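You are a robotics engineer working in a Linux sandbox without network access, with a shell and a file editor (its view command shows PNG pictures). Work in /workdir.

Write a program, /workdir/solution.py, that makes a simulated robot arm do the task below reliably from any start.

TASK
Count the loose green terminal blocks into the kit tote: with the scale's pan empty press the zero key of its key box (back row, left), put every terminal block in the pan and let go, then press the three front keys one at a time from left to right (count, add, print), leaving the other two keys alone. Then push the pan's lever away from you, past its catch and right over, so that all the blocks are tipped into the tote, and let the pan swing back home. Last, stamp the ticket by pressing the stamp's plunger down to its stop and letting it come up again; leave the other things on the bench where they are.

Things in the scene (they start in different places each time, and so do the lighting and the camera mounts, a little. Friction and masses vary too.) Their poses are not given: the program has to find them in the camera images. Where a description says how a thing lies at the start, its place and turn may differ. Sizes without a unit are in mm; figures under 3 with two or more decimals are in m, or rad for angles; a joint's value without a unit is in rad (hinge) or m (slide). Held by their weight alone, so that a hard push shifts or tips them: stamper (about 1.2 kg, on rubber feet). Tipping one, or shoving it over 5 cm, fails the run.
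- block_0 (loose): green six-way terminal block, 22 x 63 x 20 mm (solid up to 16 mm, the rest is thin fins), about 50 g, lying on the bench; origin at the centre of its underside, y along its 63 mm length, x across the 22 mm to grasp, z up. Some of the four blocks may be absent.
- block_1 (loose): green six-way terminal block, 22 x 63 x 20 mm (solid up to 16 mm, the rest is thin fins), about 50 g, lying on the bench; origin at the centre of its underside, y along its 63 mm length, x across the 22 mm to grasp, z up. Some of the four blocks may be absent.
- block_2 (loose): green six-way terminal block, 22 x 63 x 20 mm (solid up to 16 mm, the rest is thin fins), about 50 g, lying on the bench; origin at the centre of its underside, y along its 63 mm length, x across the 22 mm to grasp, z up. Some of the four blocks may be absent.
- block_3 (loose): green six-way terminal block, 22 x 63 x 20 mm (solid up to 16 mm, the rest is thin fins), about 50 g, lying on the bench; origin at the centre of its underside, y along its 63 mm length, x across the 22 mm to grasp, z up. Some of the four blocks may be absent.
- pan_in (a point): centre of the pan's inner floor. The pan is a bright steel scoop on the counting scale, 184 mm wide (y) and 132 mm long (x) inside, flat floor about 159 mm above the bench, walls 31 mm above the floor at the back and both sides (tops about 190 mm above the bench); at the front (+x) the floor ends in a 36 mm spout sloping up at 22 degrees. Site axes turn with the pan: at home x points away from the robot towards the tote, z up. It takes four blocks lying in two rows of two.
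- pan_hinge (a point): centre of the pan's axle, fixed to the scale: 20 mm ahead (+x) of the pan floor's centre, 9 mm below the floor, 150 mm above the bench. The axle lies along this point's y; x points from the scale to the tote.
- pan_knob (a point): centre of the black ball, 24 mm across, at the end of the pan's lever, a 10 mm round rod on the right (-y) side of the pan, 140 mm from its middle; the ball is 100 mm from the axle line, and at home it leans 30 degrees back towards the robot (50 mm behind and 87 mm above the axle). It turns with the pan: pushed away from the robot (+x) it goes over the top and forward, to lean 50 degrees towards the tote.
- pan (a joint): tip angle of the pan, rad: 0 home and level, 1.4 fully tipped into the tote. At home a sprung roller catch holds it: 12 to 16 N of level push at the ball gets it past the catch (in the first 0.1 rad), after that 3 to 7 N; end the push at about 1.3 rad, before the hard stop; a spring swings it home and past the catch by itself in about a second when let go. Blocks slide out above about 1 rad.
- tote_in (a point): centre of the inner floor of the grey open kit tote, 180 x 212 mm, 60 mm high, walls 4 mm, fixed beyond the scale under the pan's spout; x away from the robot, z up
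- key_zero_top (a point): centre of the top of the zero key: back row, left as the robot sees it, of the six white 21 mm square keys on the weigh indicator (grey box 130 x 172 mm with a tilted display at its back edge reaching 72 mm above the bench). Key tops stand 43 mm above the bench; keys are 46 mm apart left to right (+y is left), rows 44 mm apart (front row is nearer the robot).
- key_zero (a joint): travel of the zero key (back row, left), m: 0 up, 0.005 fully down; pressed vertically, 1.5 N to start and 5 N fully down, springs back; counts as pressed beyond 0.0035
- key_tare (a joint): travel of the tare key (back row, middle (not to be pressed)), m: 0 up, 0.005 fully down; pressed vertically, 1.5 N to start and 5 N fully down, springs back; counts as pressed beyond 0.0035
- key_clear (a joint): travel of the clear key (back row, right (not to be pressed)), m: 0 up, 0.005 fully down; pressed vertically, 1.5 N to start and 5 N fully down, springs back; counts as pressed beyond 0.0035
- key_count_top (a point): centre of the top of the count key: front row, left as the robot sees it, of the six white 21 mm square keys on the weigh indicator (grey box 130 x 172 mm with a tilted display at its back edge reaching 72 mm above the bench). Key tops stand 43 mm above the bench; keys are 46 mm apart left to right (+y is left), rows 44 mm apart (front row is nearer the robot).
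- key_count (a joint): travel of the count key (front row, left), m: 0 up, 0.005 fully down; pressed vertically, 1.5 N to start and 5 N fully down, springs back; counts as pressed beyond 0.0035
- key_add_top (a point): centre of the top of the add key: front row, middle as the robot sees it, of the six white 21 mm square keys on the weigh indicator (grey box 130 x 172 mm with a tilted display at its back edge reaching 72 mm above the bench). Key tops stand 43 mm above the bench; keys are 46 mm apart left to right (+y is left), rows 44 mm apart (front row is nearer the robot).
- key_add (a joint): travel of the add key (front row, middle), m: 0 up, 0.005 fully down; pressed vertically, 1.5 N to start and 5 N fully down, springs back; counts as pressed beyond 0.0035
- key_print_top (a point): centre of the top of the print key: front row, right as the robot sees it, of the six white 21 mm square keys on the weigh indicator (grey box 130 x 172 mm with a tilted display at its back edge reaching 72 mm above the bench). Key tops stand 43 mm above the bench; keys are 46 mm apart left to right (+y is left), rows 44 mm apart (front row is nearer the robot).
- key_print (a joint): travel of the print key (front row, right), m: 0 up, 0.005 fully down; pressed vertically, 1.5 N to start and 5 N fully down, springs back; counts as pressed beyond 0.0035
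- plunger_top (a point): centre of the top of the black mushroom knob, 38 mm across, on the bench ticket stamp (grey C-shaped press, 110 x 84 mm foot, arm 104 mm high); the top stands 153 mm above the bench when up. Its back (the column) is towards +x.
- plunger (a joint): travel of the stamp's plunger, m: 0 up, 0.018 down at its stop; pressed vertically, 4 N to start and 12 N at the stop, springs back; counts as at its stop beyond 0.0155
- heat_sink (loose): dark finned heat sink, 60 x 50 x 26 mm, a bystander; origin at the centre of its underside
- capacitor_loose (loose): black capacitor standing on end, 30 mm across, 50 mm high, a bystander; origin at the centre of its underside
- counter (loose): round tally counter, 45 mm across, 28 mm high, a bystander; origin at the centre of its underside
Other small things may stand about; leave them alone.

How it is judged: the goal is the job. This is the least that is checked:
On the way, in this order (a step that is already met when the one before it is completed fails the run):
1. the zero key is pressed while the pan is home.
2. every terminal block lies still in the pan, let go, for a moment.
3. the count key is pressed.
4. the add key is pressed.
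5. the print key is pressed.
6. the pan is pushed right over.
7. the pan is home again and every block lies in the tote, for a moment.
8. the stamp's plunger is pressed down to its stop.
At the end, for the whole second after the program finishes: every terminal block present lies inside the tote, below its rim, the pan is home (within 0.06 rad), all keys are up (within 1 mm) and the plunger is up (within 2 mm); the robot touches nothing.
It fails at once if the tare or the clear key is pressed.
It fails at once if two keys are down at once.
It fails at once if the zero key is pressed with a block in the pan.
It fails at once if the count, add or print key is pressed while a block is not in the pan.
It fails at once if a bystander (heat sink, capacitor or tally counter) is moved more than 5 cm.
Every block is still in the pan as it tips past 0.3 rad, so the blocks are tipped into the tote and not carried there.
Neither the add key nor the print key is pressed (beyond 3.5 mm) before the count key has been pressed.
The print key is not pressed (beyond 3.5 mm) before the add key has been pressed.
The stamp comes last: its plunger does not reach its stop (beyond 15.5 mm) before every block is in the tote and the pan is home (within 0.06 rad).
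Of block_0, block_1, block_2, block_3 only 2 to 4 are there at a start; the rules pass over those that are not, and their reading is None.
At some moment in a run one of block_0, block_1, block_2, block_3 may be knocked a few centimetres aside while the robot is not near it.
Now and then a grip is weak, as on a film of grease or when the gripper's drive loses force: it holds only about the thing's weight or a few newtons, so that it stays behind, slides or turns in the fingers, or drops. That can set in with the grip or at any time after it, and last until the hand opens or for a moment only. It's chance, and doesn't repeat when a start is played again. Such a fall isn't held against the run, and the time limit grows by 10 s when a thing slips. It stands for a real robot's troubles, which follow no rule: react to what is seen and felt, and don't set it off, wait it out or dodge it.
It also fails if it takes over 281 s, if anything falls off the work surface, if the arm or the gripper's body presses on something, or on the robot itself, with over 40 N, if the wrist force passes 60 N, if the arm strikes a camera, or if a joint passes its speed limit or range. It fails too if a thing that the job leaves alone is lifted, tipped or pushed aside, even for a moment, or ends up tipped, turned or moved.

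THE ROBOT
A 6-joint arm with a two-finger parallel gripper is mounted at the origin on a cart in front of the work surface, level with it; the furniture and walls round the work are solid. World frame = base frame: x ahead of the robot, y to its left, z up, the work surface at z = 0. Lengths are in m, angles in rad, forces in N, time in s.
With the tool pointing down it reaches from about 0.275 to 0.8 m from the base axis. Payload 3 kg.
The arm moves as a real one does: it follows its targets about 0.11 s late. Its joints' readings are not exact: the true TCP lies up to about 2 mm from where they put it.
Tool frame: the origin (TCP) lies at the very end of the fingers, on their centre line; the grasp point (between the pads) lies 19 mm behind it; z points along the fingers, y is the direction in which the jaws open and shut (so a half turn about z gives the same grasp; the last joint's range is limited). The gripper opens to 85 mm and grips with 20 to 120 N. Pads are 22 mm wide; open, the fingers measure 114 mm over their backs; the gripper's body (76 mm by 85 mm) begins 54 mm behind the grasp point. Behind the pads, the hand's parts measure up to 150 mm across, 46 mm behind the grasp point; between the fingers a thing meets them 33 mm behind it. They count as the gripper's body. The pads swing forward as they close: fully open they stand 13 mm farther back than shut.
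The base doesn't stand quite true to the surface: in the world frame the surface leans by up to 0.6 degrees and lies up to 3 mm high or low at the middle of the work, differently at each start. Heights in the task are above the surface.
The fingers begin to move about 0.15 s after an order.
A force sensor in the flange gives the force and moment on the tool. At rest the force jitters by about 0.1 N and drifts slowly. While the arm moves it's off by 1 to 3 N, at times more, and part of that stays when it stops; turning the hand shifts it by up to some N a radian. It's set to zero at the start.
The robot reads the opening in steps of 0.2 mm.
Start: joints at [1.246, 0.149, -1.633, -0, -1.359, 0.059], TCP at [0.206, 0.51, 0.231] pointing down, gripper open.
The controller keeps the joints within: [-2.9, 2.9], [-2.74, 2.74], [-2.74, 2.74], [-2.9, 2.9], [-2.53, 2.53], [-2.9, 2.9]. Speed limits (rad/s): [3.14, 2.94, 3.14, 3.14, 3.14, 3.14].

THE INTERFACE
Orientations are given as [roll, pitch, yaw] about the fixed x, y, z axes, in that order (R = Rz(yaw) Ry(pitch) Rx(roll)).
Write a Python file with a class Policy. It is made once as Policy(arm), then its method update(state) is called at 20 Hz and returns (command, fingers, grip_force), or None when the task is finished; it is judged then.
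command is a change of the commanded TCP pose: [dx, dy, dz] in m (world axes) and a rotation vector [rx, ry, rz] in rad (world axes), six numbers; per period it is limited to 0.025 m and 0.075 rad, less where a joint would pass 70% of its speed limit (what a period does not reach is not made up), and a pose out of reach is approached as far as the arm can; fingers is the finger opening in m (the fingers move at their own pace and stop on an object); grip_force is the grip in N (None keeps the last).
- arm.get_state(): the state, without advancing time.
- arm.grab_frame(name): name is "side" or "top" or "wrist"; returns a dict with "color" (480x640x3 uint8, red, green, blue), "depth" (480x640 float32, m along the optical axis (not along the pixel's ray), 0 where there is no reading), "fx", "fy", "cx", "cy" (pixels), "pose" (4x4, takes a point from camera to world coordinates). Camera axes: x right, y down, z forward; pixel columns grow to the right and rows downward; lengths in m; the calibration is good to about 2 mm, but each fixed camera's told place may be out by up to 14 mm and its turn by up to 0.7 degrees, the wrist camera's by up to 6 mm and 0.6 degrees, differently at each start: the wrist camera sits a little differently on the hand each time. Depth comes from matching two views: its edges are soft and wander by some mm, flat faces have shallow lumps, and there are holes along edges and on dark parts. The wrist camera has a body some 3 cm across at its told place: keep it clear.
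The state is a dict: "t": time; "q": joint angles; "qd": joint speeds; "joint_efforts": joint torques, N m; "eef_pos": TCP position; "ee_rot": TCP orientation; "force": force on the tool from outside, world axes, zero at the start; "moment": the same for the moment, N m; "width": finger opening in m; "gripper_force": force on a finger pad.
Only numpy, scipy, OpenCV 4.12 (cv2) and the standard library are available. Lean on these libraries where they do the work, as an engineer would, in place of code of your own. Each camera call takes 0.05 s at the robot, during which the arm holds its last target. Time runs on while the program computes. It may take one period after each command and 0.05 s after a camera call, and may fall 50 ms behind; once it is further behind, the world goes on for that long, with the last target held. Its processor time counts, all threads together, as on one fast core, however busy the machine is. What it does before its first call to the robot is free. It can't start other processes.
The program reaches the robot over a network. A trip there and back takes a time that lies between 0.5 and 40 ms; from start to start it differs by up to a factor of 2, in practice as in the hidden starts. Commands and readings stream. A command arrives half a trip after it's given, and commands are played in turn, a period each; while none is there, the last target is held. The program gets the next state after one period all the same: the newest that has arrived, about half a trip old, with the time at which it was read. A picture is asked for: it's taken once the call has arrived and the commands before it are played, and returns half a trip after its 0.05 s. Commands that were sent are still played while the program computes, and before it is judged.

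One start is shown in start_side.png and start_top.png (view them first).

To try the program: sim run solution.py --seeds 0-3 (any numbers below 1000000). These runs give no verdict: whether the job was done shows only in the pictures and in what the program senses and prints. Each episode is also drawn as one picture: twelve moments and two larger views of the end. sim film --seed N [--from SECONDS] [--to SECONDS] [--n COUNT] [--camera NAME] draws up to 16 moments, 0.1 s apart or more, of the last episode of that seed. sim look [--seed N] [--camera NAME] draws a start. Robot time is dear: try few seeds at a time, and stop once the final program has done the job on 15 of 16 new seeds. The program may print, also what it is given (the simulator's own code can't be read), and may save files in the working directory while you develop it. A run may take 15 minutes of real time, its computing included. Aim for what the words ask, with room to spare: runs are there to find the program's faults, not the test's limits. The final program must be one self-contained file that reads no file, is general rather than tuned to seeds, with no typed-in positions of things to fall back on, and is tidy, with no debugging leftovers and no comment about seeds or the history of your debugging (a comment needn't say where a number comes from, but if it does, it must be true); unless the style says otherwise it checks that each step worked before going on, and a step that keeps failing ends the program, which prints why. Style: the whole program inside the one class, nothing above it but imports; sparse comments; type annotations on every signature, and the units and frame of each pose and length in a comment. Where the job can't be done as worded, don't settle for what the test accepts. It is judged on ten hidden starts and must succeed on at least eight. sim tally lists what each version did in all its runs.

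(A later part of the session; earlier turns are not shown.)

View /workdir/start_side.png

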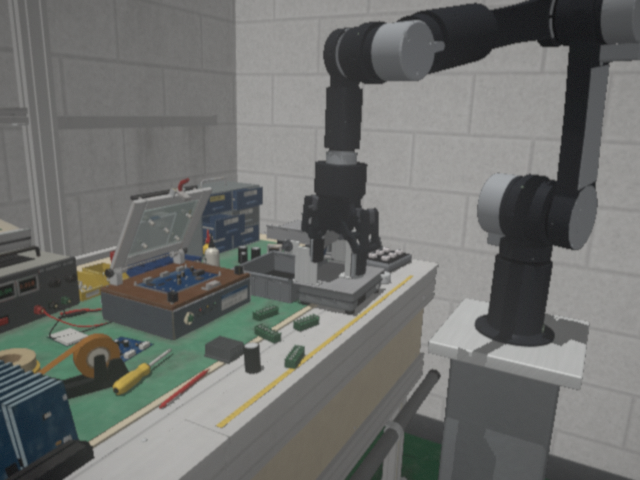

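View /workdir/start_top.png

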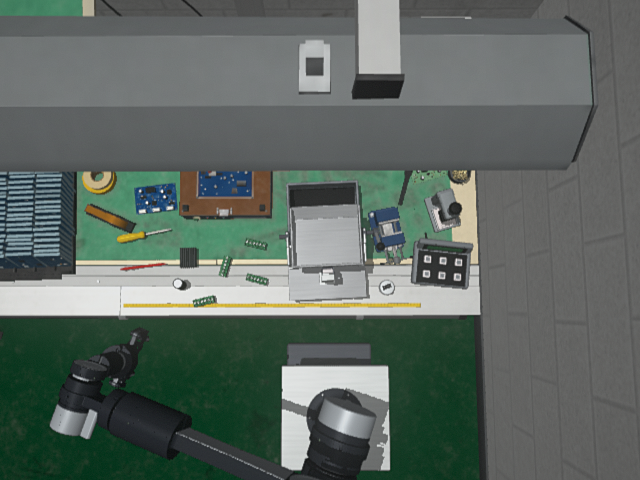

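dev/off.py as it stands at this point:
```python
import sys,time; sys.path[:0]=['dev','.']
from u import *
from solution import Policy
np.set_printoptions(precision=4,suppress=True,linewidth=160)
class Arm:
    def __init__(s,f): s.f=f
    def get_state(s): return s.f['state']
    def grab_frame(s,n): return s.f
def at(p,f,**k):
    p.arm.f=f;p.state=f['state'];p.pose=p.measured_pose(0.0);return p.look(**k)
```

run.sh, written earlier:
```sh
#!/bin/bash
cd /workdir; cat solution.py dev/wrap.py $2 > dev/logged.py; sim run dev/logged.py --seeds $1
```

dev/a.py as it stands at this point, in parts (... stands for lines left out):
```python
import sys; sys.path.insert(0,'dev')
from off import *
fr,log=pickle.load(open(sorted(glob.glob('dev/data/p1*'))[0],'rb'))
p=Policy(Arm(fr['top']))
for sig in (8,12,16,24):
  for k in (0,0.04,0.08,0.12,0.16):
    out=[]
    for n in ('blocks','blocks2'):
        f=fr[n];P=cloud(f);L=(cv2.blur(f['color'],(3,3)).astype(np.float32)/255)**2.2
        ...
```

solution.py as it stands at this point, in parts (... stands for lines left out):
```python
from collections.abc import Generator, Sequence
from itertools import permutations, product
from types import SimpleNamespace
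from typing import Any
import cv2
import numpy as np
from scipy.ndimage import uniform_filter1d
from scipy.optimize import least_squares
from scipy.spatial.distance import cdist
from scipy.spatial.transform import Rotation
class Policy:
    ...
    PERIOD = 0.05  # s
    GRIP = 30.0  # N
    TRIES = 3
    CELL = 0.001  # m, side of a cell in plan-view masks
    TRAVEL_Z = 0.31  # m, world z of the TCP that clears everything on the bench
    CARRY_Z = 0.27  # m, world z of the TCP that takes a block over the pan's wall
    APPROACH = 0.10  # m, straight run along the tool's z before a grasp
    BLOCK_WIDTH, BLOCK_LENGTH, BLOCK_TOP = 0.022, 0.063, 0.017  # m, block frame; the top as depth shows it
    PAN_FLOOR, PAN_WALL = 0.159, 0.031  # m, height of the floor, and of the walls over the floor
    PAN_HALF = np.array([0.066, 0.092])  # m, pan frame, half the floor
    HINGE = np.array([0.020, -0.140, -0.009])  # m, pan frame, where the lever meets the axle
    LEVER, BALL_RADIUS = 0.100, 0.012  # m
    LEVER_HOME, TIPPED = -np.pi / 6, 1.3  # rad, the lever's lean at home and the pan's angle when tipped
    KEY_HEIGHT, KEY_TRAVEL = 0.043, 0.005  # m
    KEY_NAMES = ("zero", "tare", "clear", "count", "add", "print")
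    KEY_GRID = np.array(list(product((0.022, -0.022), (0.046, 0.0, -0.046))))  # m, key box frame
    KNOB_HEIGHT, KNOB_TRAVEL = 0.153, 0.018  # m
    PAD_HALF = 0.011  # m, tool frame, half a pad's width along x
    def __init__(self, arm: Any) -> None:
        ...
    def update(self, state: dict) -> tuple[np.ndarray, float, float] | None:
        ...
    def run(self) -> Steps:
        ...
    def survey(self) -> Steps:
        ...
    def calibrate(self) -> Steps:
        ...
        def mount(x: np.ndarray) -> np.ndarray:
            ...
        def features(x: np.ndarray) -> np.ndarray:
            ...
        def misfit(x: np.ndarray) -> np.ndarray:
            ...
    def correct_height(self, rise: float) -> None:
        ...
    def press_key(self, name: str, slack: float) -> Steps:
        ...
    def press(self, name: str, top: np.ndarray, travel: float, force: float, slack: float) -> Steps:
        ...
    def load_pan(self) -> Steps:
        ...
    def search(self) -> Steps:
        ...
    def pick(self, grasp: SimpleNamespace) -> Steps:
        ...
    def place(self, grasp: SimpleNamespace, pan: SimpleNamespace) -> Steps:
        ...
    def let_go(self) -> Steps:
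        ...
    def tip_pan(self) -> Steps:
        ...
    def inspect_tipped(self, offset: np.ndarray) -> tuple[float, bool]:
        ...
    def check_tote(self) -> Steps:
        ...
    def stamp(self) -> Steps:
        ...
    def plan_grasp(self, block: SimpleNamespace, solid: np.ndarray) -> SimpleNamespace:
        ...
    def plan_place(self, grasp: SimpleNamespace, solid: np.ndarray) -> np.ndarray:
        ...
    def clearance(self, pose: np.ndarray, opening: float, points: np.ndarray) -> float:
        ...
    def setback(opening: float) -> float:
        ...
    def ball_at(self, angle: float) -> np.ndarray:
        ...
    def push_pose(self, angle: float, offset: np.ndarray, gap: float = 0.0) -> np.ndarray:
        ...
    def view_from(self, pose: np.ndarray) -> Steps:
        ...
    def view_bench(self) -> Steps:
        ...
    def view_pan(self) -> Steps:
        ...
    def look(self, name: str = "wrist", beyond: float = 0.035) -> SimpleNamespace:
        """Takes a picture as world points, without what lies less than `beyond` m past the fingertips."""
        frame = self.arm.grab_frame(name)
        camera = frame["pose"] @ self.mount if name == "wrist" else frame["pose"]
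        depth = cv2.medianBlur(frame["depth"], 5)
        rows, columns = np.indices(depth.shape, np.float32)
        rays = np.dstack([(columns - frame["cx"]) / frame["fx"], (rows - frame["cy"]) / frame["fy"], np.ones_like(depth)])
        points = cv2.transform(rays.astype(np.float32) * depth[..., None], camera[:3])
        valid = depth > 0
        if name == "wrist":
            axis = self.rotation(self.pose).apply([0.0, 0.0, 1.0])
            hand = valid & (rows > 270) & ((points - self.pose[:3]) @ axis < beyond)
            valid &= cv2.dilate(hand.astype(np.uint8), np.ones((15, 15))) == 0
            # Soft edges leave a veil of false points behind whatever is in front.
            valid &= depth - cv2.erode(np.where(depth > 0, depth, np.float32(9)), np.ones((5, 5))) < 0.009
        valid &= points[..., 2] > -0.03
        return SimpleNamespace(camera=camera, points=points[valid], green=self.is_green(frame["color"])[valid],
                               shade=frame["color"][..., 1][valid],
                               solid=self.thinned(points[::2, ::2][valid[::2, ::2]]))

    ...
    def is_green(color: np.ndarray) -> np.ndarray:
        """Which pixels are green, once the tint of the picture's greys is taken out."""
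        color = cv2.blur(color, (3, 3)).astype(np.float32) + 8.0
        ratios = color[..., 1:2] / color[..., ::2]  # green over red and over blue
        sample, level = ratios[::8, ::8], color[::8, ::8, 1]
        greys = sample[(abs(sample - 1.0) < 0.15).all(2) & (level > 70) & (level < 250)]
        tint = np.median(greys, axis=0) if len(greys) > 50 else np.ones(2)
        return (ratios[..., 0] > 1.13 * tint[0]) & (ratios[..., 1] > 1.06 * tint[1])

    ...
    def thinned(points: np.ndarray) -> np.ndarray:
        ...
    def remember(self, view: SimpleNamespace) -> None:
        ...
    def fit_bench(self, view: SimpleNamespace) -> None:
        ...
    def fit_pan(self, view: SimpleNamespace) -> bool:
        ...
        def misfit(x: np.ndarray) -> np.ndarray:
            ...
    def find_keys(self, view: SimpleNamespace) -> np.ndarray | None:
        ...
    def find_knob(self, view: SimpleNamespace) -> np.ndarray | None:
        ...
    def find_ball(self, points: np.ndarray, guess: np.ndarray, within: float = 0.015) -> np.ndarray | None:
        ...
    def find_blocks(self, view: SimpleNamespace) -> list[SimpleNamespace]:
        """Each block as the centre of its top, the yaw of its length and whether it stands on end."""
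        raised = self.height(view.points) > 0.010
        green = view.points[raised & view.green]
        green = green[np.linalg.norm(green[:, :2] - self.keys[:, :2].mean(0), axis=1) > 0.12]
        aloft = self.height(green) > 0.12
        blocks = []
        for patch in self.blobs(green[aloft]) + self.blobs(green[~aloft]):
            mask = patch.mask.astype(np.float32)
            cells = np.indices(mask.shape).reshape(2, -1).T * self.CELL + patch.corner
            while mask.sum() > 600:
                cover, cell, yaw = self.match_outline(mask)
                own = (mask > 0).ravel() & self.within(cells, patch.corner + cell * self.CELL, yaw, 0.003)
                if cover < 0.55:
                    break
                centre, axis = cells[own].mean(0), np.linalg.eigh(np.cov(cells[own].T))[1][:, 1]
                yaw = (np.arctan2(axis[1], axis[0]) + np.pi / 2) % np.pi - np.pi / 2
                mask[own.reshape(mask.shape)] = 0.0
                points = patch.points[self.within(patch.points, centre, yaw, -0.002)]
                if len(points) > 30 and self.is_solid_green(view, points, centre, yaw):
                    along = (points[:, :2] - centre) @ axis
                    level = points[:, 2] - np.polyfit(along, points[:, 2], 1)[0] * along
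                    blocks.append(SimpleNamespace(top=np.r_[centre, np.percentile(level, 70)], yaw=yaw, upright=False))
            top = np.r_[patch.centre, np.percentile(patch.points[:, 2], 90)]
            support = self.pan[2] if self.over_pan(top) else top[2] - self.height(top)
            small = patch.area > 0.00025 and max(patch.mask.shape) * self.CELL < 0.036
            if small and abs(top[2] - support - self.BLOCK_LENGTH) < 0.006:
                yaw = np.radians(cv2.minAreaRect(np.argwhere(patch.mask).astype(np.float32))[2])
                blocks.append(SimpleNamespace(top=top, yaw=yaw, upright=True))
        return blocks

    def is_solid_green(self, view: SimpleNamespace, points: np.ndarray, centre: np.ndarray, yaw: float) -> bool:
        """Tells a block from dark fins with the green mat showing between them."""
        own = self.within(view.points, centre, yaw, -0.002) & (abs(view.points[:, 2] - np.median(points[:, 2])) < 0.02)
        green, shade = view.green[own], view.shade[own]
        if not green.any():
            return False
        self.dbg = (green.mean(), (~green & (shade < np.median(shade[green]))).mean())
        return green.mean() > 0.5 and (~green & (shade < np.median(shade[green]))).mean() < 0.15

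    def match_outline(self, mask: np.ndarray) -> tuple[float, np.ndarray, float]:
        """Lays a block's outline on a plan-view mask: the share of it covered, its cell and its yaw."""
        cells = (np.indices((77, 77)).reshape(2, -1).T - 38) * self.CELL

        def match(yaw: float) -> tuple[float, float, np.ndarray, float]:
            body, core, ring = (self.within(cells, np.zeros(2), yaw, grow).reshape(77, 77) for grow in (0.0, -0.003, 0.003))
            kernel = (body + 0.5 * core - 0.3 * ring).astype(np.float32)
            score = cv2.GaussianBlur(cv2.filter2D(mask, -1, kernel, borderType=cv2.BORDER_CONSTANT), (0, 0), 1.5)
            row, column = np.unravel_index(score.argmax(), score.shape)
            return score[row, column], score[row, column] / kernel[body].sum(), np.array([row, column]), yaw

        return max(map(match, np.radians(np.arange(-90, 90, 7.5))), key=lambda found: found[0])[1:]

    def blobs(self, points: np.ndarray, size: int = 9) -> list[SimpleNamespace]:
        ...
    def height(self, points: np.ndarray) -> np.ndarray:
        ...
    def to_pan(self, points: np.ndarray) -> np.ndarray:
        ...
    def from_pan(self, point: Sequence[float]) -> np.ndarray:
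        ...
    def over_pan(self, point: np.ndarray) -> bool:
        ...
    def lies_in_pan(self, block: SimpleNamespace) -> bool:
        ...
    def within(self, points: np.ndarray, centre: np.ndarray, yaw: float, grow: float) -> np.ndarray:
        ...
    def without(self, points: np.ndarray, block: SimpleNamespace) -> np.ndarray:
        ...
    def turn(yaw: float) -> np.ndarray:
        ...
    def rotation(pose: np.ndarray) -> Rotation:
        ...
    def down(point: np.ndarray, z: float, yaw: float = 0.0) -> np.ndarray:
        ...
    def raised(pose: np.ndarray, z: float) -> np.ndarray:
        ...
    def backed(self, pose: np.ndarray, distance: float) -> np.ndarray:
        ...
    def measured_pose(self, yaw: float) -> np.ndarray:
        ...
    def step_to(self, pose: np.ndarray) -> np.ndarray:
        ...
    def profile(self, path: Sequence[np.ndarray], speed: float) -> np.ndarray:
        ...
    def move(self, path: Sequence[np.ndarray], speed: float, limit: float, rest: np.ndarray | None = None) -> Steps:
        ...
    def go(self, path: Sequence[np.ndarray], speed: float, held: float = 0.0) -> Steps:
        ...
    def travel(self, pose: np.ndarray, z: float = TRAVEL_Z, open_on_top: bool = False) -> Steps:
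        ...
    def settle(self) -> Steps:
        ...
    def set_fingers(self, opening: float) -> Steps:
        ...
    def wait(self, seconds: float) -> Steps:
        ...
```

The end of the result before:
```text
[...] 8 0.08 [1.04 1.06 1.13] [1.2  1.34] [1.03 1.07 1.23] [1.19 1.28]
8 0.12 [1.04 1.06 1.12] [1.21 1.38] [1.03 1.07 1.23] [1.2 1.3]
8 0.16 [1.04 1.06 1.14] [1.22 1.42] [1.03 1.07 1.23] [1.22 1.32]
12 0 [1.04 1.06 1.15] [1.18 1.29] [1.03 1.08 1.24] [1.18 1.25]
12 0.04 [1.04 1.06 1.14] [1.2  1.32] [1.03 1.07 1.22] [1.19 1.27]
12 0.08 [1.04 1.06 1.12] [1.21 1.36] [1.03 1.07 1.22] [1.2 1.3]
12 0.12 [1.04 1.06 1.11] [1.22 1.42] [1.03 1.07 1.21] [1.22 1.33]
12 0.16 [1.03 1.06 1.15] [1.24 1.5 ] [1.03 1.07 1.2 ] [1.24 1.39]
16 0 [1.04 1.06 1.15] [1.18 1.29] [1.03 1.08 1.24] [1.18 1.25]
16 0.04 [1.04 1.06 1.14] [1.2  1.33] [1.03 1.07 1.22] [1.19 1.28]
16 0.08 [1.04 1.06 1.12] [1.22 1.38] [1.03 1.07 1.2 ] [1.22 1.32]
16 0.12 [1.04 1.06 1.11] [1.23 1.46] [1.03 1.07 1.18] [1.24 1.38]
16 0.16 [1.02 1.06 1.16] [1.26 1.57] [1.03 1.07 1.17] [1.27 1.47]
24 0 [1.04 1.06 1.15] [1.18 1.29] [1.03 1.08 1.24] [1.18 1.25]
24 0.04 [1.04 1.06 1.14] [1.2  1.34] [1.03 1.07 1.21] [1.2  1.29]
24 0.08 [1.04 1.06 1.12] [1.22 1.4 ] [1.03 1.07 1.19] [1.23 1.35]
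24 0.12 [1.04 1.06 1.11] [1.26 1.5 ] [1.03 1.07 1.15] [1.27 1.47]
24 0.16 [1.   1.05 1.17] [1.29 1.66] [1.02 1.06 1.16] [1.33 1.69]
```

```bash
cd /workdir; python3 - <<'E'
s=open('solution.py').read()
s=s.replace('''        """Which pixels are green, once the tint of the picture's greys is taken out."""
        color = cv2.blur(color, (3, 3)).astype(np.float32) + 8.0
''','''        """Which pixels are green, once the glare of their surroundings and the tint of the light are taken out."""
        light = cv2.pow(cv2.blur(color, (3, 3)).astype(np.float32), 2.2)
        glare = cv2.GaussianBlur(cv2.resize(light, (80, 60), interpolation=cv2.INTER_AREA), (0, 0), 3.0)
        color = cv2.pow(np.maximum(light - 0.11 * cv2.resize(glare, (640, 480)), 0.3 * light), 1 / 2.2) + 12.0
''')
s=s.replace("(ratios[..., 0] > 1.13 * tint[0]) & (ratios[..., 1] > 1.06 * tint[1])","(ratios[..., 0] > 1.19 * tint[0]) & (ratios[..., 1] > 1.09 * tint[1])")
s=s.replace('''                               shade=frame["color"][..., 1][valid],
''','')
a=s.index('    def is_solid_green');b=s.index('    def match_outline')
s=s[:a]+s[b:]
s=s.replace('''                if len(points) > 30 and self.is_solid_green(view, points, centre, yaw):
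''','''                if len(points) > max(30, 0.4 * self.within(raised, centre, yaw, -0.002).sum()):
''')
s=s.replace('''        raised = self.height(view.points) > 0.010
        green = view.points[raised & view.green]
''','''        high = self.height(view.points) > 0.010
        raised, green = view.points[high], view.points[high & view.green]
''')
open('solution.py','w').write(s)
E
cat > dev/a.py <<'E'
import sys; sys.path.insert(0,'dev')
from off import *
fr,log=pickle.load(open(sorted(glob.glob('dev/data/p1*'))[0],'rb'))
p=Policy(Arm(fr['top']))
for n in ('blocks','blocks2','blocks3','pan','tote','w85'):
    t=time.time();v=at(p,fr[n]);t1=time.time();p.fit_bench(v);v.blocks=p.find_blocks(v);print(n,t1-t,time.time()-t1,[(b.top,round(b.yaw,2)) for b in v.blocks])
E
python3 dev/a.py; dev/run.sh 9
```

```text
blocks 0.20666027069091797 0.19455599784851074 [(array([0.3771, 0.2737, 0.0209]), np.float64(1.14)), (array([0.5034, 0.1933, 0.0206]), np.float64(0.13))]
blocks2 0.08579730987548828 0.20914483070373535 [(array([0.3765, 0.2742, 0.0203]), np.float64(1.18)), (array([0.503 , 0.1931, 0.02  ]), np.float64(0.16))]
blocks3 0.08515024185180664 0.1886746883392334 [(array([0.3789, 0.2763, 0.0211]), np.float64(1.24)), (array([0.5034, 0.1936, 0.0206]), np.float64(0.14))]
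pan 0.05948305130004883 0.10437560081481934 [(array([0.3774, 0.2738, 0.0217]), np.float64(1.16))]
tote 0.058064937591552734 0.09042191505432129 [(array([0.3757, 0.2655, 0.0211]), np.float64(1.16))]
w85 0.051485300064086914 0.09104800224304199 [(array([0.3798, 0.2767, 0.0206]), np.float64(1.22))]
seed 9: ran (99.22 s, 3.1 s of it while the program computed)
  peaks (forces smoothed over 0.04 s; joint_speed as a share of its limit): {'wrist_N': 18.6, 'joint_speed': 0.5}
  printed:
    2.8 [f1] bench [[379.0, 277.0, 21.0], [505.0, 193.0, 21.0]]
    5.2 [f2] pan [0.5053 0.0412 0.1626] 0.025 []
    13.9 [f6] mount [-2.1031 -1.5034 -0.4373] [-0.0052 -0.0022  0.0003] total 2
    20.6 [f6] zero key depth 10.4 yaw 0.26
    23.3 [f8] pan [0.5054 0.0441 0.1576] 0.029 []
    25.1 [f9] bench [[378.0, 280.0, 16.0], [503.0, 196.0, 15.0]]
    30.7 [f10] pick True [0.3799 0.2852 0.0022 3.1416 0.     1.2081] clr 0.0100 0.042 0.021204
    37.4 [f11] place True [ 0.027  -0.035   0.0047] [ 3.1416 -0.      1.5994] w 0.0212
    41.3 [f12] pan [0.5053 0.0438 0.1577] 0.035 [[26.0, -43.0, 17.0]]
    43.3 [f13] bench [[453.0, 246.0, 16.0]]
    47.8 [f14] pick True [0.452  0.2452 0.0017 3.1416 0.     0.1514] clr 0.0100 0.042 0.021204
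    54.7 [f15] place True [0.027  0.045  0.0047] [3.1416 0.     1.6056] w 0.0218
    58.5 [f16] pan [0.5055 0.044  0.1578] 0.028 [[26.0, 49.0, 17.0], [26.0, -43.0, 17.0]]
    60.5 [f17] bench []
    62.4 [f18] pan [0.5053 0.0441 0.1578] 0.028 [[26.0, 49.0, 17.0], [27.0, -43.0, 17.0]]
    67.7 [f18] count key depth 4.7 yaw -0.00
    71.0 [f18] add key depth 4.6 yaw -0.00
    74.2 [f18] print key depth 4.4 yaw 0.00
    77.5 [f19] pan [0.5054 0.0439 0.1578] 0.026 [[26.0, 49.0, 17.0], [27.0, -43.0, 17.0]]
    84.2 [f20] tipped (np.float64(1.3076736147325825), np.True_)
    87.2 [f21] pan [0.5054 0.0438 0.1577] 0.024 []
    96.3 [f23] stamp's plunger depth 17.2 yaw -0.00
    Done: 2 blocks counted into the tote and the ticket stamped.
    /workdir/dev/data/run_1799223925454200755.pkl
seed 9 drawn, picture: /workdir/pics/film_3_9.png
1 run
```

View /workdir/pics/film_3_9.png

```bash
cd /workdir; cat > dev/plot.py <<'E'
import sys; sys.path.insert(0,'dev')
from off import *
fn=sys.argv[1] if len(sys.argv)>1 and sys.argv[1]!='-' else sorted(glob.glob('dev/data/run*'))[-1]
fr,log=pickle.load(open(fn,'rb'))
for a in sys.argv[2:]:
    t0,t1,k=map(float,a.split(':'));print()
    for s,c,o in [l for l in log if t0<=l[0]['t']<=t1][::int(k)]:
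        print('%.2f'%s['t'],(s['eef_pos']*1000).round(1),'err',((s['eef_pos']-c[:3])*1000).round(1),'F',s['force'].round(1),'w %.1f gf %.1f'%(s['width']*1000,s['gripper_force']))
E
python3 dev/plot.py - 17.2:20.6:2 65.5:67.6:2 29.5:31.5:3 36:38:2 80:85:3 93.5:96.3:2
cat > dev/frames.py <<'E'
import sys; sys.path.insert(0,'dev')
from off import *
fn=sys.argv[1] if sys.argv[1]!='-' else sorted(glob.glob('dev/data/run*'))[-1]
fr,log=pickle.load(open(fn,'rb'))
ims=[fr[int(i)]['color'][...,::-1].copy() for i in sys.argv[2:]]
for im,i in zip(ims,sys.argv[2:]): cv2.putText(im,i,(5,25),0,0.8,(0,0,255),2)
while len(ims)%3: ims.append(ims[0]*0)
cv2.imwrite('dev/o.png',np.vstack([np.hstack(ims[i:i+3]) for i in range(0,len(ims),3)]))
E
python3 dev/frames.py - 4 10 11 15 18 20 21 22 23
```

View /workdir/dev/o.png

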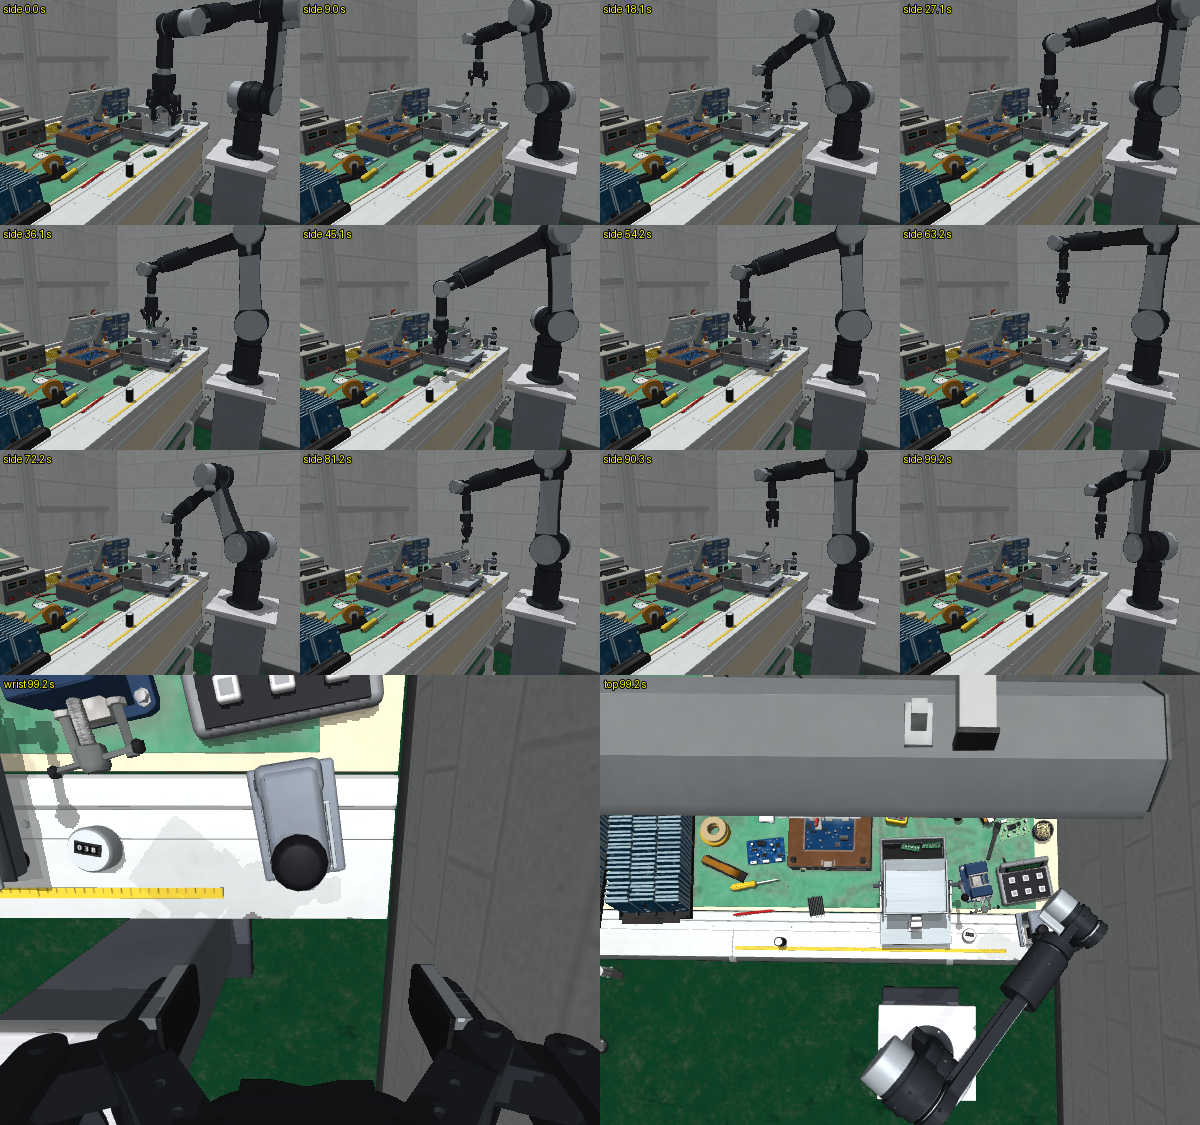

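```text

17.23 [ 560.1 -274.    50.7] err [0.3 0.5 1.5] F [-1.5 -2.2 -0.8] w 0.0 gf 0.0
17.32 [ 560.3 -274.    50.3] err [0.4 0.5 1.6] F [-1.4 -2.3 -1. ] w 0.0 gf 0.0
17.43 [ 560.4 -274.1   49.9] err [0.5 0.4 1.7] F [-1.3 -2.  -0.1] w 0.0 gf 0.0
17.52 [ 560.  -273.9   49.1] err [0.2 0.6 1.4] F [-1.4 -2.   0.1] w 0.0 gf 0.0
17.62 [ 559.8 -273.8   48.4] err [-0.1  0.7  1.2] F [-1.5 -1.8  0.2] w 0.0 gf 0.0
17.73 [ 559.9 -273.9   48. ] err [0.  0.6 1.3] F [-1.3 -1.3  0.6] w 0.0 gf 0.0
17.82 [ 560.  -273.9   47.6] err [0.2 0.6 1.4] F [-1.9 -1.2  0.6] w 0.0 gf 0.0
17.93 [ 560.1 -274.    47.2] err [0.3 0.5 1.5] F [-1.9 -1.5  0.2] w 0.0 gf 0.0
18.02 [ 560.2 -274.    46.8] err [0.4 0.5 1.6] F [-1.6 -1.2  0.7] w 0.0 gf 0.0
18.12 [ 560.4 -274.1   46.4] err [0.5 0.4 1.7] F [-1.5 -1.7  0.4] w 0.0 gf 0.0
18.23 [ 560.1 -274.    45.7] err [0.2 0.5 1.5] F [-1.7 -1.6  0.4] w 0.0 gf 0.0
18.32 [ 559.8 -273.8   44.9] err [-0.1  0.7  1.2] F [-1.6 -1.7 -0.3] w 0.0 gf 0.0
18.43 [ 559.9 -273.9   44.5] err [0.  0.6 1.3] F [-1.7 -2.1 -0.5] w 0.0 gf 0.0
18.52 [ 560.  -273.9   44.1] err [0.1 0.6 1.4] F [-1.3 -1.5 -0.6] w 0.0 gf 0.0
18.62 [ 560.  -274.4   43.8] err [0.1 0.1 1.6] F [-1.2 -1.6 -0.8] w 0.0 gf 0.0
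18.73 [ 560.1 -274.4   43.3] err [0.2 0.1 1.7] F [-1.4 -1.3 -0.6] w 0.0 gf 0.0
18.82 [ 560.2 -274.5   42.9] err [0.3 0.  1.7] F [-1.3 -1.2 -0.5] w 0.0 gf 0.0
18.93 [ 560.2 -274.5   42.5] err [0.4 0.  1.8] F [-1.5 -1.4  1.7] w 0.0 gf 0.7
19.02 [ 560.2 -274.5   41.8] err [0.3 0.  1.7] F [-0.3 -2.3  1.8] w 0.0 gf 1.0
19.12 [ 560.2 -274.5   41.4] err [0.3 0.  1.7] F [ 0.1 -2.7  1.9] w 0.0 gf 1.1
19.23 [ 560.2 -274.5   40.9] err [0.3 0.  1.7] F [ 0.3 -2.7  2.2] w 0.0 gf 1.3
19.32 [ 560.2 -274.5   40.4] err [0.3 0.  1.7] F [ 1.  -2.6  2.3] w 0.0 gf 1.4
19.43 [ 560.2 -274.5   39.9] err [0.3 0.  1.7] F [ 0.9 -2.6  2.5] w 0.0 gf 1.6
19.52 [ 560.2 -274.5   39.4] err [0.3 0.  1.7] F [ 0.8 -2.9  3.4] w 0.0 gf 1.8
19.62 [ 560.2 -274.5   38.9] err [0.3 0.  1.7] F [ 0.6 -2.6  4. ] w 0.0 gf 2.0
19.73 [ 560.2 -274.5   38.4] err [0.3 0.  1.7] F [ 0.7 -3.   4.2] w 0.0 gf 2.1
19.82 [ 560.1 -274.5   37.9] err [0.3 0.  1.7] F [ 1.1 -3.   4.5] w 0.0 gf 2.3
19.93 [ 560.2 -274.5   37.6] err [0. 0. 0.] F [ 0.  -2.9 10. ] w 0.0 gf 5.3
20.02 [ 560.2 -274.5   37.5] err [ 0.  0. -3.] F [-0.1 -2.6 11. ] w 0.0 gf 5.9
20.12 [ 560.2 -274.5   37.5] err [ 0.1  0.  -9. ] F [-0.3 -2.8 11.2] w 0.0 gf 5.9
20.23 [ 560.1 -274.5   37.6] err [  0.1   0.  -15. ] F [ 0.4 -3.  10.1] w 0.0 gf 5.5
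20.32 [ 558.9 -273.9   39.6] err [ -1.1   0.6 -19. ] F [ 2.1 -2.7  2.2] w 0.0 gf 1.7
20.43 [ 555.9 -272.6   44.9] err [ -4.    1.9 -19.7] F [-1.4 -1.1 -0.9] w 0.0 gf 0.0
20.52 [ 555.4 -272.4   52.5] err [ -4.4   2.1 -16. ] F [-1.5 -2.6 -1.6] w 0.0 gf 0.0

65.53 [ 517.2 -283.9   54.8] err [-0.2 -1.4  5.3] F [-2.3 -1.2 -0.3] w 0.0 gf 0.0
65.62 [ 516.9 -283.8   52.3] err [-0.5 -1.2  4.7] F [-1.8 -2.  -0.5] w 0.0 gf 0.0
65.72 [ 516.8 -283.6   50. ] err [-0.6 -1.1  4.5] F [-2.2 -1.8 -0.8] w 0.0 gf 0.0
65.83 [ 516.9 -283.3   47.9] err [-0.4 -0.8  4.4] F [-2.4 -2.3 -1.7] w 0.0 gf 0.0
65.92 [ 516.9 -283.3   45.9] err [-0.4 -0.8  4. ] F [-2.3 -1.5 -0.8] w 0.0 gf 0.0
66.03 [ 516.9 -283.3   43.9] err [-0.4 -0.8  2.4] F [-2.2 -1.8 -0.4] w 0.0 gf 0.0
66.12 [ 516.9 -283.3   42.5] err [-0.5 -0.7  1.2] F [-2.1 -0.9  1.4] w 0.0 gf 0.9
66.22 [ 517.1 -283.    42.1] err [-0.3 -0.4  1.3] F [-3.  -2.9  2. ] w 0.0 gf 1.0
66.33 [ 517.4 -282.6   42. ] err [ 0.1 -0.1  1.7] F [-3.5 -2.9  1.9] w 0.0 gf 1.0
66.42 [ 517.6 -282.5   41.6] err [0.3 0.1 1.8] F [-4.  -2.9  2.4] w 0.0 gf 1.1
66.53 [ 517.7 -282.4   41.1] err [0.3 0.1 1.8] F [-3.1 -4.4  2.7] w 0.0 gf 1.3
66.62 [ 517.7 -282.4   40.4] err [0.3 0.1 1.6] F [-2.4 -4.8  2.6] w 0.0 gf 1.6
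66.72 [ 517.7 -282.4   39.9] err [0.3 0.1 1.6] F [-2.4 -4.6  2.7] w 0.0 gf 1.7
66.83 [ 517.7 -282.4   39.4] err [0.3 0.1 1.6] F [-2.5 -5.3  2.9] w 0.0 gf 1.9
66.92 [ 517.7 -282.4   38.9] err [0.3 0.1 1.6] F [-2.6 -5.4  3.5] w 0.0 gf 2.1
67.03 [ 517.7 -282.4   38.4] err [0.3 0.1 1.6] F [-2.8 -4.8  3.8] w 0.0 gf 2.2
67.12 [ 517.7 -282.4   38. ] err [0.3 0.1 1.7] F [-3.6 -5.1  6.4] w 0.0 gf 3.7
67.22 [ 517.7 -282.4   37.9] err [ 0.  0. -1.] F [-3.8 -4.5 11.8] w 0.0 gf 6.2
67.33 [ 517.7 -282.4   37.9] err [ 0.1  0.  -6. ] F [-3.8 -4.5 12.4] w 0.0 gf 6.4
67.42 [ 517.7 -282.4   37.9] err [  0.2   0.1 -12. ] F [-4.  -4.5 12.2] w 0.0 gf 6.4
67.53 [ 517.4 -282.2   38.7] err [  0.    0.3 -16.4] F [ 1.2 -4.9  3.4] w 0.0 gf 2.1

29.52 [380.  285.4  18.9] err [0.1 0.2 6.3] F [-0.8 -0.7 -0.2] w 42.0 gf 0.0
29.68 [380.  285.4  14.5] err [0.2 0.2 6.3] F [-0.6 -0.1 -0.1] w 42.0 gf 0.0
29.82 [380.  285.4  10. ] err [0.2 0.2 6.3] F [-0.8 -0.6 -0.6] w 42.0 gf 0.0
29.98 [380.  285.4   5.5] err [0.2 0.2 3.3] F [ 0.  -0.2 -0.4] w 42.0 gf 0.0
30.12 [379.8 285.3   2.7] err [-0.   0.   0.5] F [-0.5 -0.1 -0.6] w 42.0 gf 0.0
30.27 [379.9 285.3   2.5] err [0.  0.1 0.4] F [-0.2  0.  -0. ] w 42.0 gf 0.0
30.43 [379.9 285.3   2.5] err [0.1 0.1 0.4] F [-0.4  0.1 -0.4] w 35.0 gf 0.0
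30.57 [380.  285.5   2.6] err [0.2 0.2 0.5] F [-0.2 -0.9 12.8] w 21.2 gf 31.4
30.73 [380.  285.5   2.6] err [ 0.2  0.2 -3.8] F [ 0.2 -1.  12.8] w 21.2 gf 31.4
30.88 [380.  285.5   2.7] err [  0.2   0.2 -20.9] F [ 1.  -0.5  3.3] w 21.2 gf 30.2
31.02 [376.9 282.8  12.3] err [ -3.   -2.5 -39.9] F [-0.3  0.4 -2.2] w 21.2 gf 29.8
31.18 [375.9 281.9  37.8] err [ -4.   -3.3 -44.3] F [-0.7 -0.4 -1.7] w 21.2 gf 29.8
31.32 [376.8 282.7  68.3] err [ -3.1  -2.5 -43.8] F [-0.8 -0.  -0.8] w 21.2 gf 29.8
31.48 [377.  283.   98.3] err [ -2.8  -2.3 -43.9] F [-0.4 -0.4 -1.2] w 21.2 gf 29.8

36.02 [533.4  10.4 195.1] err [0.  0.5 5.2] F [-0.4  0.8 -1.1] w 21.2 gf 29.8
36.12 [533.4  10.4 192.6] err [0.1 0.5 5.2] F [ 0.4  0.7 -1.2] w 21.2 gf 29.8
36.23 [533.4  10.4 190.1] err [0.1 0.5 5.3] F [ 0.1  0.8 -1.2] w 21.2 gf 29.8
36.33 [533.4  10.4 187.6] err [0.1 0.5 5.3] F [-0.5  1.  -0.4] w 21.2 gf 29.8
36.42 [533.4  10.4 185.1] err [0.1 0.5 5.3] F [-0.3  0.4 -0. ] w 21.2 gf 29.8
36.52 [533.4  10.4 182.6] err [0.1 0.5 5.3] F [-0.3  0.8 -0.5] w 21.2 gf 29.8
36.62 [533.4  10.4 180.1] err [0.1 0.5 5.3] F [-0.   0.8 -1.4] w 21.2 gf 29.8
36.73 [533.4  10.4 177.6] err [0.1 0.5 5.3] F [-0.9  1.4 -1.2] w 21.2 gf 29.8
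36.83 [533.5  10.  175.2] err [0.1 0.1 5.4] F [ 0.5  0.3 -0.1] w 21.2 gf 29.8
36.92 [533.5  10.  172.7] err [0.1 0.1 5.4] F [ 0.2  0.7 -0.6] w 21.2 gf 29.8
37.02 [533.5  10.  170.2] err [0.1 0.1 5.4] F [-0.   1.4 -0.3] w 21.2 gf 29.8
37.12 [533.5  10.  167.7] err [0.1 0.1 4.9] F [-0.6  0.8 -0.1] w 21.2 gf 29.8
37.23 [533.5  10.  165.2] err [0.1 0.1 2.9] F [-0.6  0.3 -1.1] w 21.2 gf 29.8
37.33 [533.4  10.  163.3] err [0.1 0.1 1. ] F [-0.1  1.2 -0.3] w 21.2 gf 29.8
37.42 [533.4  10.  162.8] err [0.  0.1 0.5] F [ 0.2  0.9 -0.8] w 21.2 gf 29.8
37.52 [533.4  10.  162.8] err [0.1 0.1 0.5] F [ 0.4  0.9 -0.4] w 21.2 gf 29.8
37.62 [533.5  10.  162.8] err [0.1 0.1 0.5] F [ 0.3  1.2 -0.3] w 28.3 gf 0.0
37.73 [533.5  10.  162.8] err [0.1 0.1 0.5] F [ 0.3  1.3 -0.3] w 33.1 gf 0.0
37.83 [533.5  10.  162.8] err [0.1 0.1 0.5] F [ 0.3  0.9 -0.3] w 33.3 gf 0.0
37.92 [533.5  10.  162.8] err [ 0.1  0.1 -4. ] F [ 0.6  0.8 -0.2] w 33.3 gf 0.0

80.01 [455.1 -98.9 225.3] err [-3.9 -2.2 -1.2] F [-3.  -1.5 -0.6] w 0.0 gf 0.0
80.16 [458.3 -98.4 226.4] err [-3.2 -1.8 -1.6] F [-12.8  -8.5   5.5] w -0.0 gf 5.4
80.31 [461.3 -98.2 228.4] err [-2.8 -1.7 -1.1] F [-12.1 -10.1   8.3] w -0.0 gf 5.3
80.46 [464.2 -98.1 230.2] err [-2.5 -1.6 -0.7] F [-11.7  -6.8   8.4] w -0.0 gf 4.6
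80.61 [467.3 -97.5 231.4] err [-1.9 -1.1 -0.7] F [-8.6 -5.8  5.9] w -0.0 gf 3.4
80.76 [469.7 -97.3 232.6] err [-0.5 -0.9  0. ] F [-9.5 -5.7  7.3] w -0.0 gf 4.0
80.91 [471.1 -97.3 233.4] err [-4.6 -1.  -1.6] F [-10.9  -6.    7.9] w -0.0 gf 4.0
81.06 [474.9 -97.2 235.4] err [-7.1 -1.1 -1.8] F [-9.9 -5.8  6.9] w -0.0 gf 3.8
81.21 [481.4 -96.9 237.9] err [-7.1 -1.  -1.1] F [-9.4 -4.3  8.2] w -0.0 gf 3.9
81.36 [488.1 -96.5 239.6] err [-7.1 -0.7 -0.7] F [-7.4 -3.3  7. ] w 0.0 gf 3.3
81.51 [494.8 -96.1 241. ] err [-7.1 -0.6 -0.3] F [-7.  -2.7  5.6] w 0.0 gf 2.7
81.66 [501.6 -95.8 241.9] err [-7.  -0.4  0.2] F [-6.3 -2.3  4.8] w 0.0 gf 2.4
81.81 [508.3 -95.6 242.5] err [-7.  -0.4  0.8] F [-6.  -2.9  5.4] w 0.0 gf 2.2
81.96 [515.1 -95.3 242.5] err [-6.9 -0.3  1.4] F [-6.7 -2.   5. ] w 0.0 gf 2.1
82.11 [521.9 -95.1 242.1] err [-6.8 -0.3  1.9] F [-5.7 -2.5  4.7] w 0.0 gf 1.9
82.26 [527.7 -95.  241.3] err [-7.6 -0.3  2.5] F [-6.  -1.8  4. ] w 0.0 gf 2.2
82.41 [534.1 -94.7 239.7] err [-7.6 -0.2  2.8] F [-6.  -2.1  4.6] w 0.0 gf 2.0
82.56 [540.4 -94.5 238. ] err [-7.7 -0.1  3.4] F [-5.  -2.1  5.1] w 0.0 gf 2.0
82.71 [546.7 -94.2 235.9] err [-7.5 -0.   4.1] F [-5.4 -2.3  4.3] w 0.0 gf 1.9
82.86 [552.8 -94.  233.1] err [-7.4  0.1  4.6] F [-4.7 -2.   4.5] w 0.0 gf 1.8
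83.01 [558.7 -93.8 229.9] err [-7.1  0.1  5.1] F [-4.5 -2.5  4.3] w 0.0 gf 1.8
83.16 [564.4 -93.6 226.4] err [-6.8  0.1  5.6] F [-4.2 -2.   4.6] w 0.0 gf 1.7
83.31 [569.9 -93.5 222.4] err [-4.5  0.2  4.3] F [-4.4 -2.9  4.1] w 0.0 gf 1.7
83.46 [574.  -93.4 218.5] err [-0.4  0.3  0.4] F [-4.  -2.1  2.4] w 0.0 gf 1.5
83.61 [574.4 -93.3 217.6] err [-0.   0.3 -0.5] F [-3.4 -1.9  3.1] w 0.0 gf 1.3
83.76 [574.3 -93.4 217.7] err [-0.1  0.3 -0.4] F [-3.2 -1.9  3.3] w 0.0 gf 1.4
83.91 [574.3 -93.4 217.7] err [-0.1  0.3 -0.4] F [-3.2 -2.   3.5] w 0.0 gf 1.3
84.06 [574.3 -93.4 217.7] err [-0.1  0.3 -0.4] F [-3.2 -1.6  3.5] w 0.0 gf 1.3
84.40 [574.3 -93.4 217.9] err [ 4.3  0.4 -5.2] F [-4.8 -1.4  1. ] w 0.0 gf 1.8
84.55 [573.4 -93.3 220.2] err [ 21.    1.  -22.9] F [-6.3 -1.3 -3.3] w 0.0 gf 1.8
84.70 [561.1 -92.2 236.1] err [ 32.    2.6 -33.7] F [-1.5 -2.3 -1.6] w 0.0 gf 0.3
84.85 [539.6 -91.1 262.9] err [ 29.4   4.2 -28.6] F [-1.9 -1.8 -1.7] w 0.0 gf 0.0
85.00 [519.  -90.3 288. ] err [ 14.6   5.2 -10.1] F [-3.1 -1.1  0.2] w 0.0 gf 0.0

93.53 [ 391.4 -341.5  157.1] err [0.2 0.3 4.4] F [-1.9 -1.9  0.2] w 0.0 gf 0.0
93.63 [ 391.4 -341.5  155.1] err [0.2 0.3 4.4] F [-2.5 -1.5 -0.7] w 0.0 gf 0.0
93.73 [ 391.4 -341.5  153.3] err [0.2 0.2 4.6] F [-2.9 -1.5  3.9] w -0.0 gf 1.9
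93.83 [ 391.4 -341.5  151.5] err [0.2 0.2 4.8] F [-3.3 -1.1  3.9] w -0.0 gf 2.3
93.93 [ 391.4 -341.5  149.5] err [0.2 0.2 4.7] F [-3.3 -2.1  4.8] w -0.0 gf 2.8
94.03 [ 391.4 -341.5  147.5] err [0.2 0.2 4.8] F [-3.5 -1.2  5.8] w -0.0 gf 3.2
94.13 [ 391.4 -341.6  145.6] err [0.2 0.2 4.9] F [-4.2 -0.8  7. ] w -0.0 gf 3.6
94.23 [ 391.4 -341.6  143.7] err [0.2 0.2 4. ] F [-4.4 -1.   8.1] w -0.0 gf 4.1
94.33 [ 391.4 -341.6  141.9] err [0.2 0.2 2.3] F [-5.2 -1.3  8.5] w -0.0 gf 4.4
94.43 [ 391.4 -341.6  141. ] err [0.2 0.2 1.7] F [-5.1 -2.3  8.9] w -0.0 gf 4.6
94.53 [ 391.4 -341.6  140.7] err [0.2 0.2 2. ] F [-5.3 -2.1  8.7] w -0.0 gf 4.7
94.63 [ 391.4 -341.6  140.4] err [0.2 0.2 2.2] F [-5.4 -1.7  9.3] w -0.0 gf 4.8
94.73 [ 391.4 -341.6  139.9] err [0.2 0.2 2.2] F [-5.5 -1.3  9.7] w -0.0 gf 4.9
94.83 [ 391.4 -341.6  139.4] err [0.2 0.2 2.2] F [-5.8 -1.4  9.4] w -0.0 gf 5.0
94.93 [ 391.4 -341.6  139. ] err [0.2 0.2 2.2] F [-5.4 -1.4  9.4] w -0.0 gf 5.1
95.03 [ 391.4 -341.6  138.5] err [0.2 0.2 2.3] F [-5.3 -1.5  9.6] w -0.0 gf 5.2
95.13 [ 391.4 -341.6  138. ] err [0.2 0.2 2.3] F [-5.7 -1.7  9.7] w -0.0 gf 5.3
95.23 [ 391.4 -341.6  137.5] err [0.2 0.2 2.3] F [-5.2 -1.6 10.2] w -0.0 gf 5.4
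95.33 [ 391.4 -341.6  137. ] err [0.2 0.2 2.3] F [-5.7 -1.4 10.2] w -0.0 gf 5.5
95.43 [ 391.4 -341.6  136.6] err [0.2 0.2 2.4] F [-5.8 -1.6 11.1] w -0.0 gf 5.6
95.53 [ 391.4 -341.6  136.1] err [0.2 0.2 2.4] F [-5.7 -1.8 11.8] w -0.0 gf 5.9
95.63 [ 391.5 -341.6  136. ] err [ 0. -0. -1.] F [-6.7 -1.2 17.1] w -0.0 gf 8.8
95.73 [ 391.5 -341.7  136. ] err [ 0.1  0.  -6. ] F [-6.9 -1.5 17.6] w -0.0 gf 9.0
95.83 [ 391.5 -341.7  136. ] err [  0.1   0.  -12. ] F [-6.8 -1.3 17.6] w -0.0 gf 9.0
95.93 [ 390.9 -341.2  136.5] err [ -0.4   0.5 -17.5] F [ 1.6 -5.9 10.5] w 0.0 gf 5.5
96.03 [ 390.9 -341.1  140.9] err [ -0.4   0.6 -19.1] F [ 1.9 -5.2  7.4] w 0.0 gf 4.4
96.13 [ 390.8 -341.1  146.9] err [ -0.4   0.7 -18.7] F [ 2.7 -4.8  5.9] w 0.0 gf 3.1
96.23 [ 390.4 -340.7  152.4] err [ -0.8   1.1 -15.4] F [ 0.9 -3.9  2.7] w 0.0 gf 2.0
```

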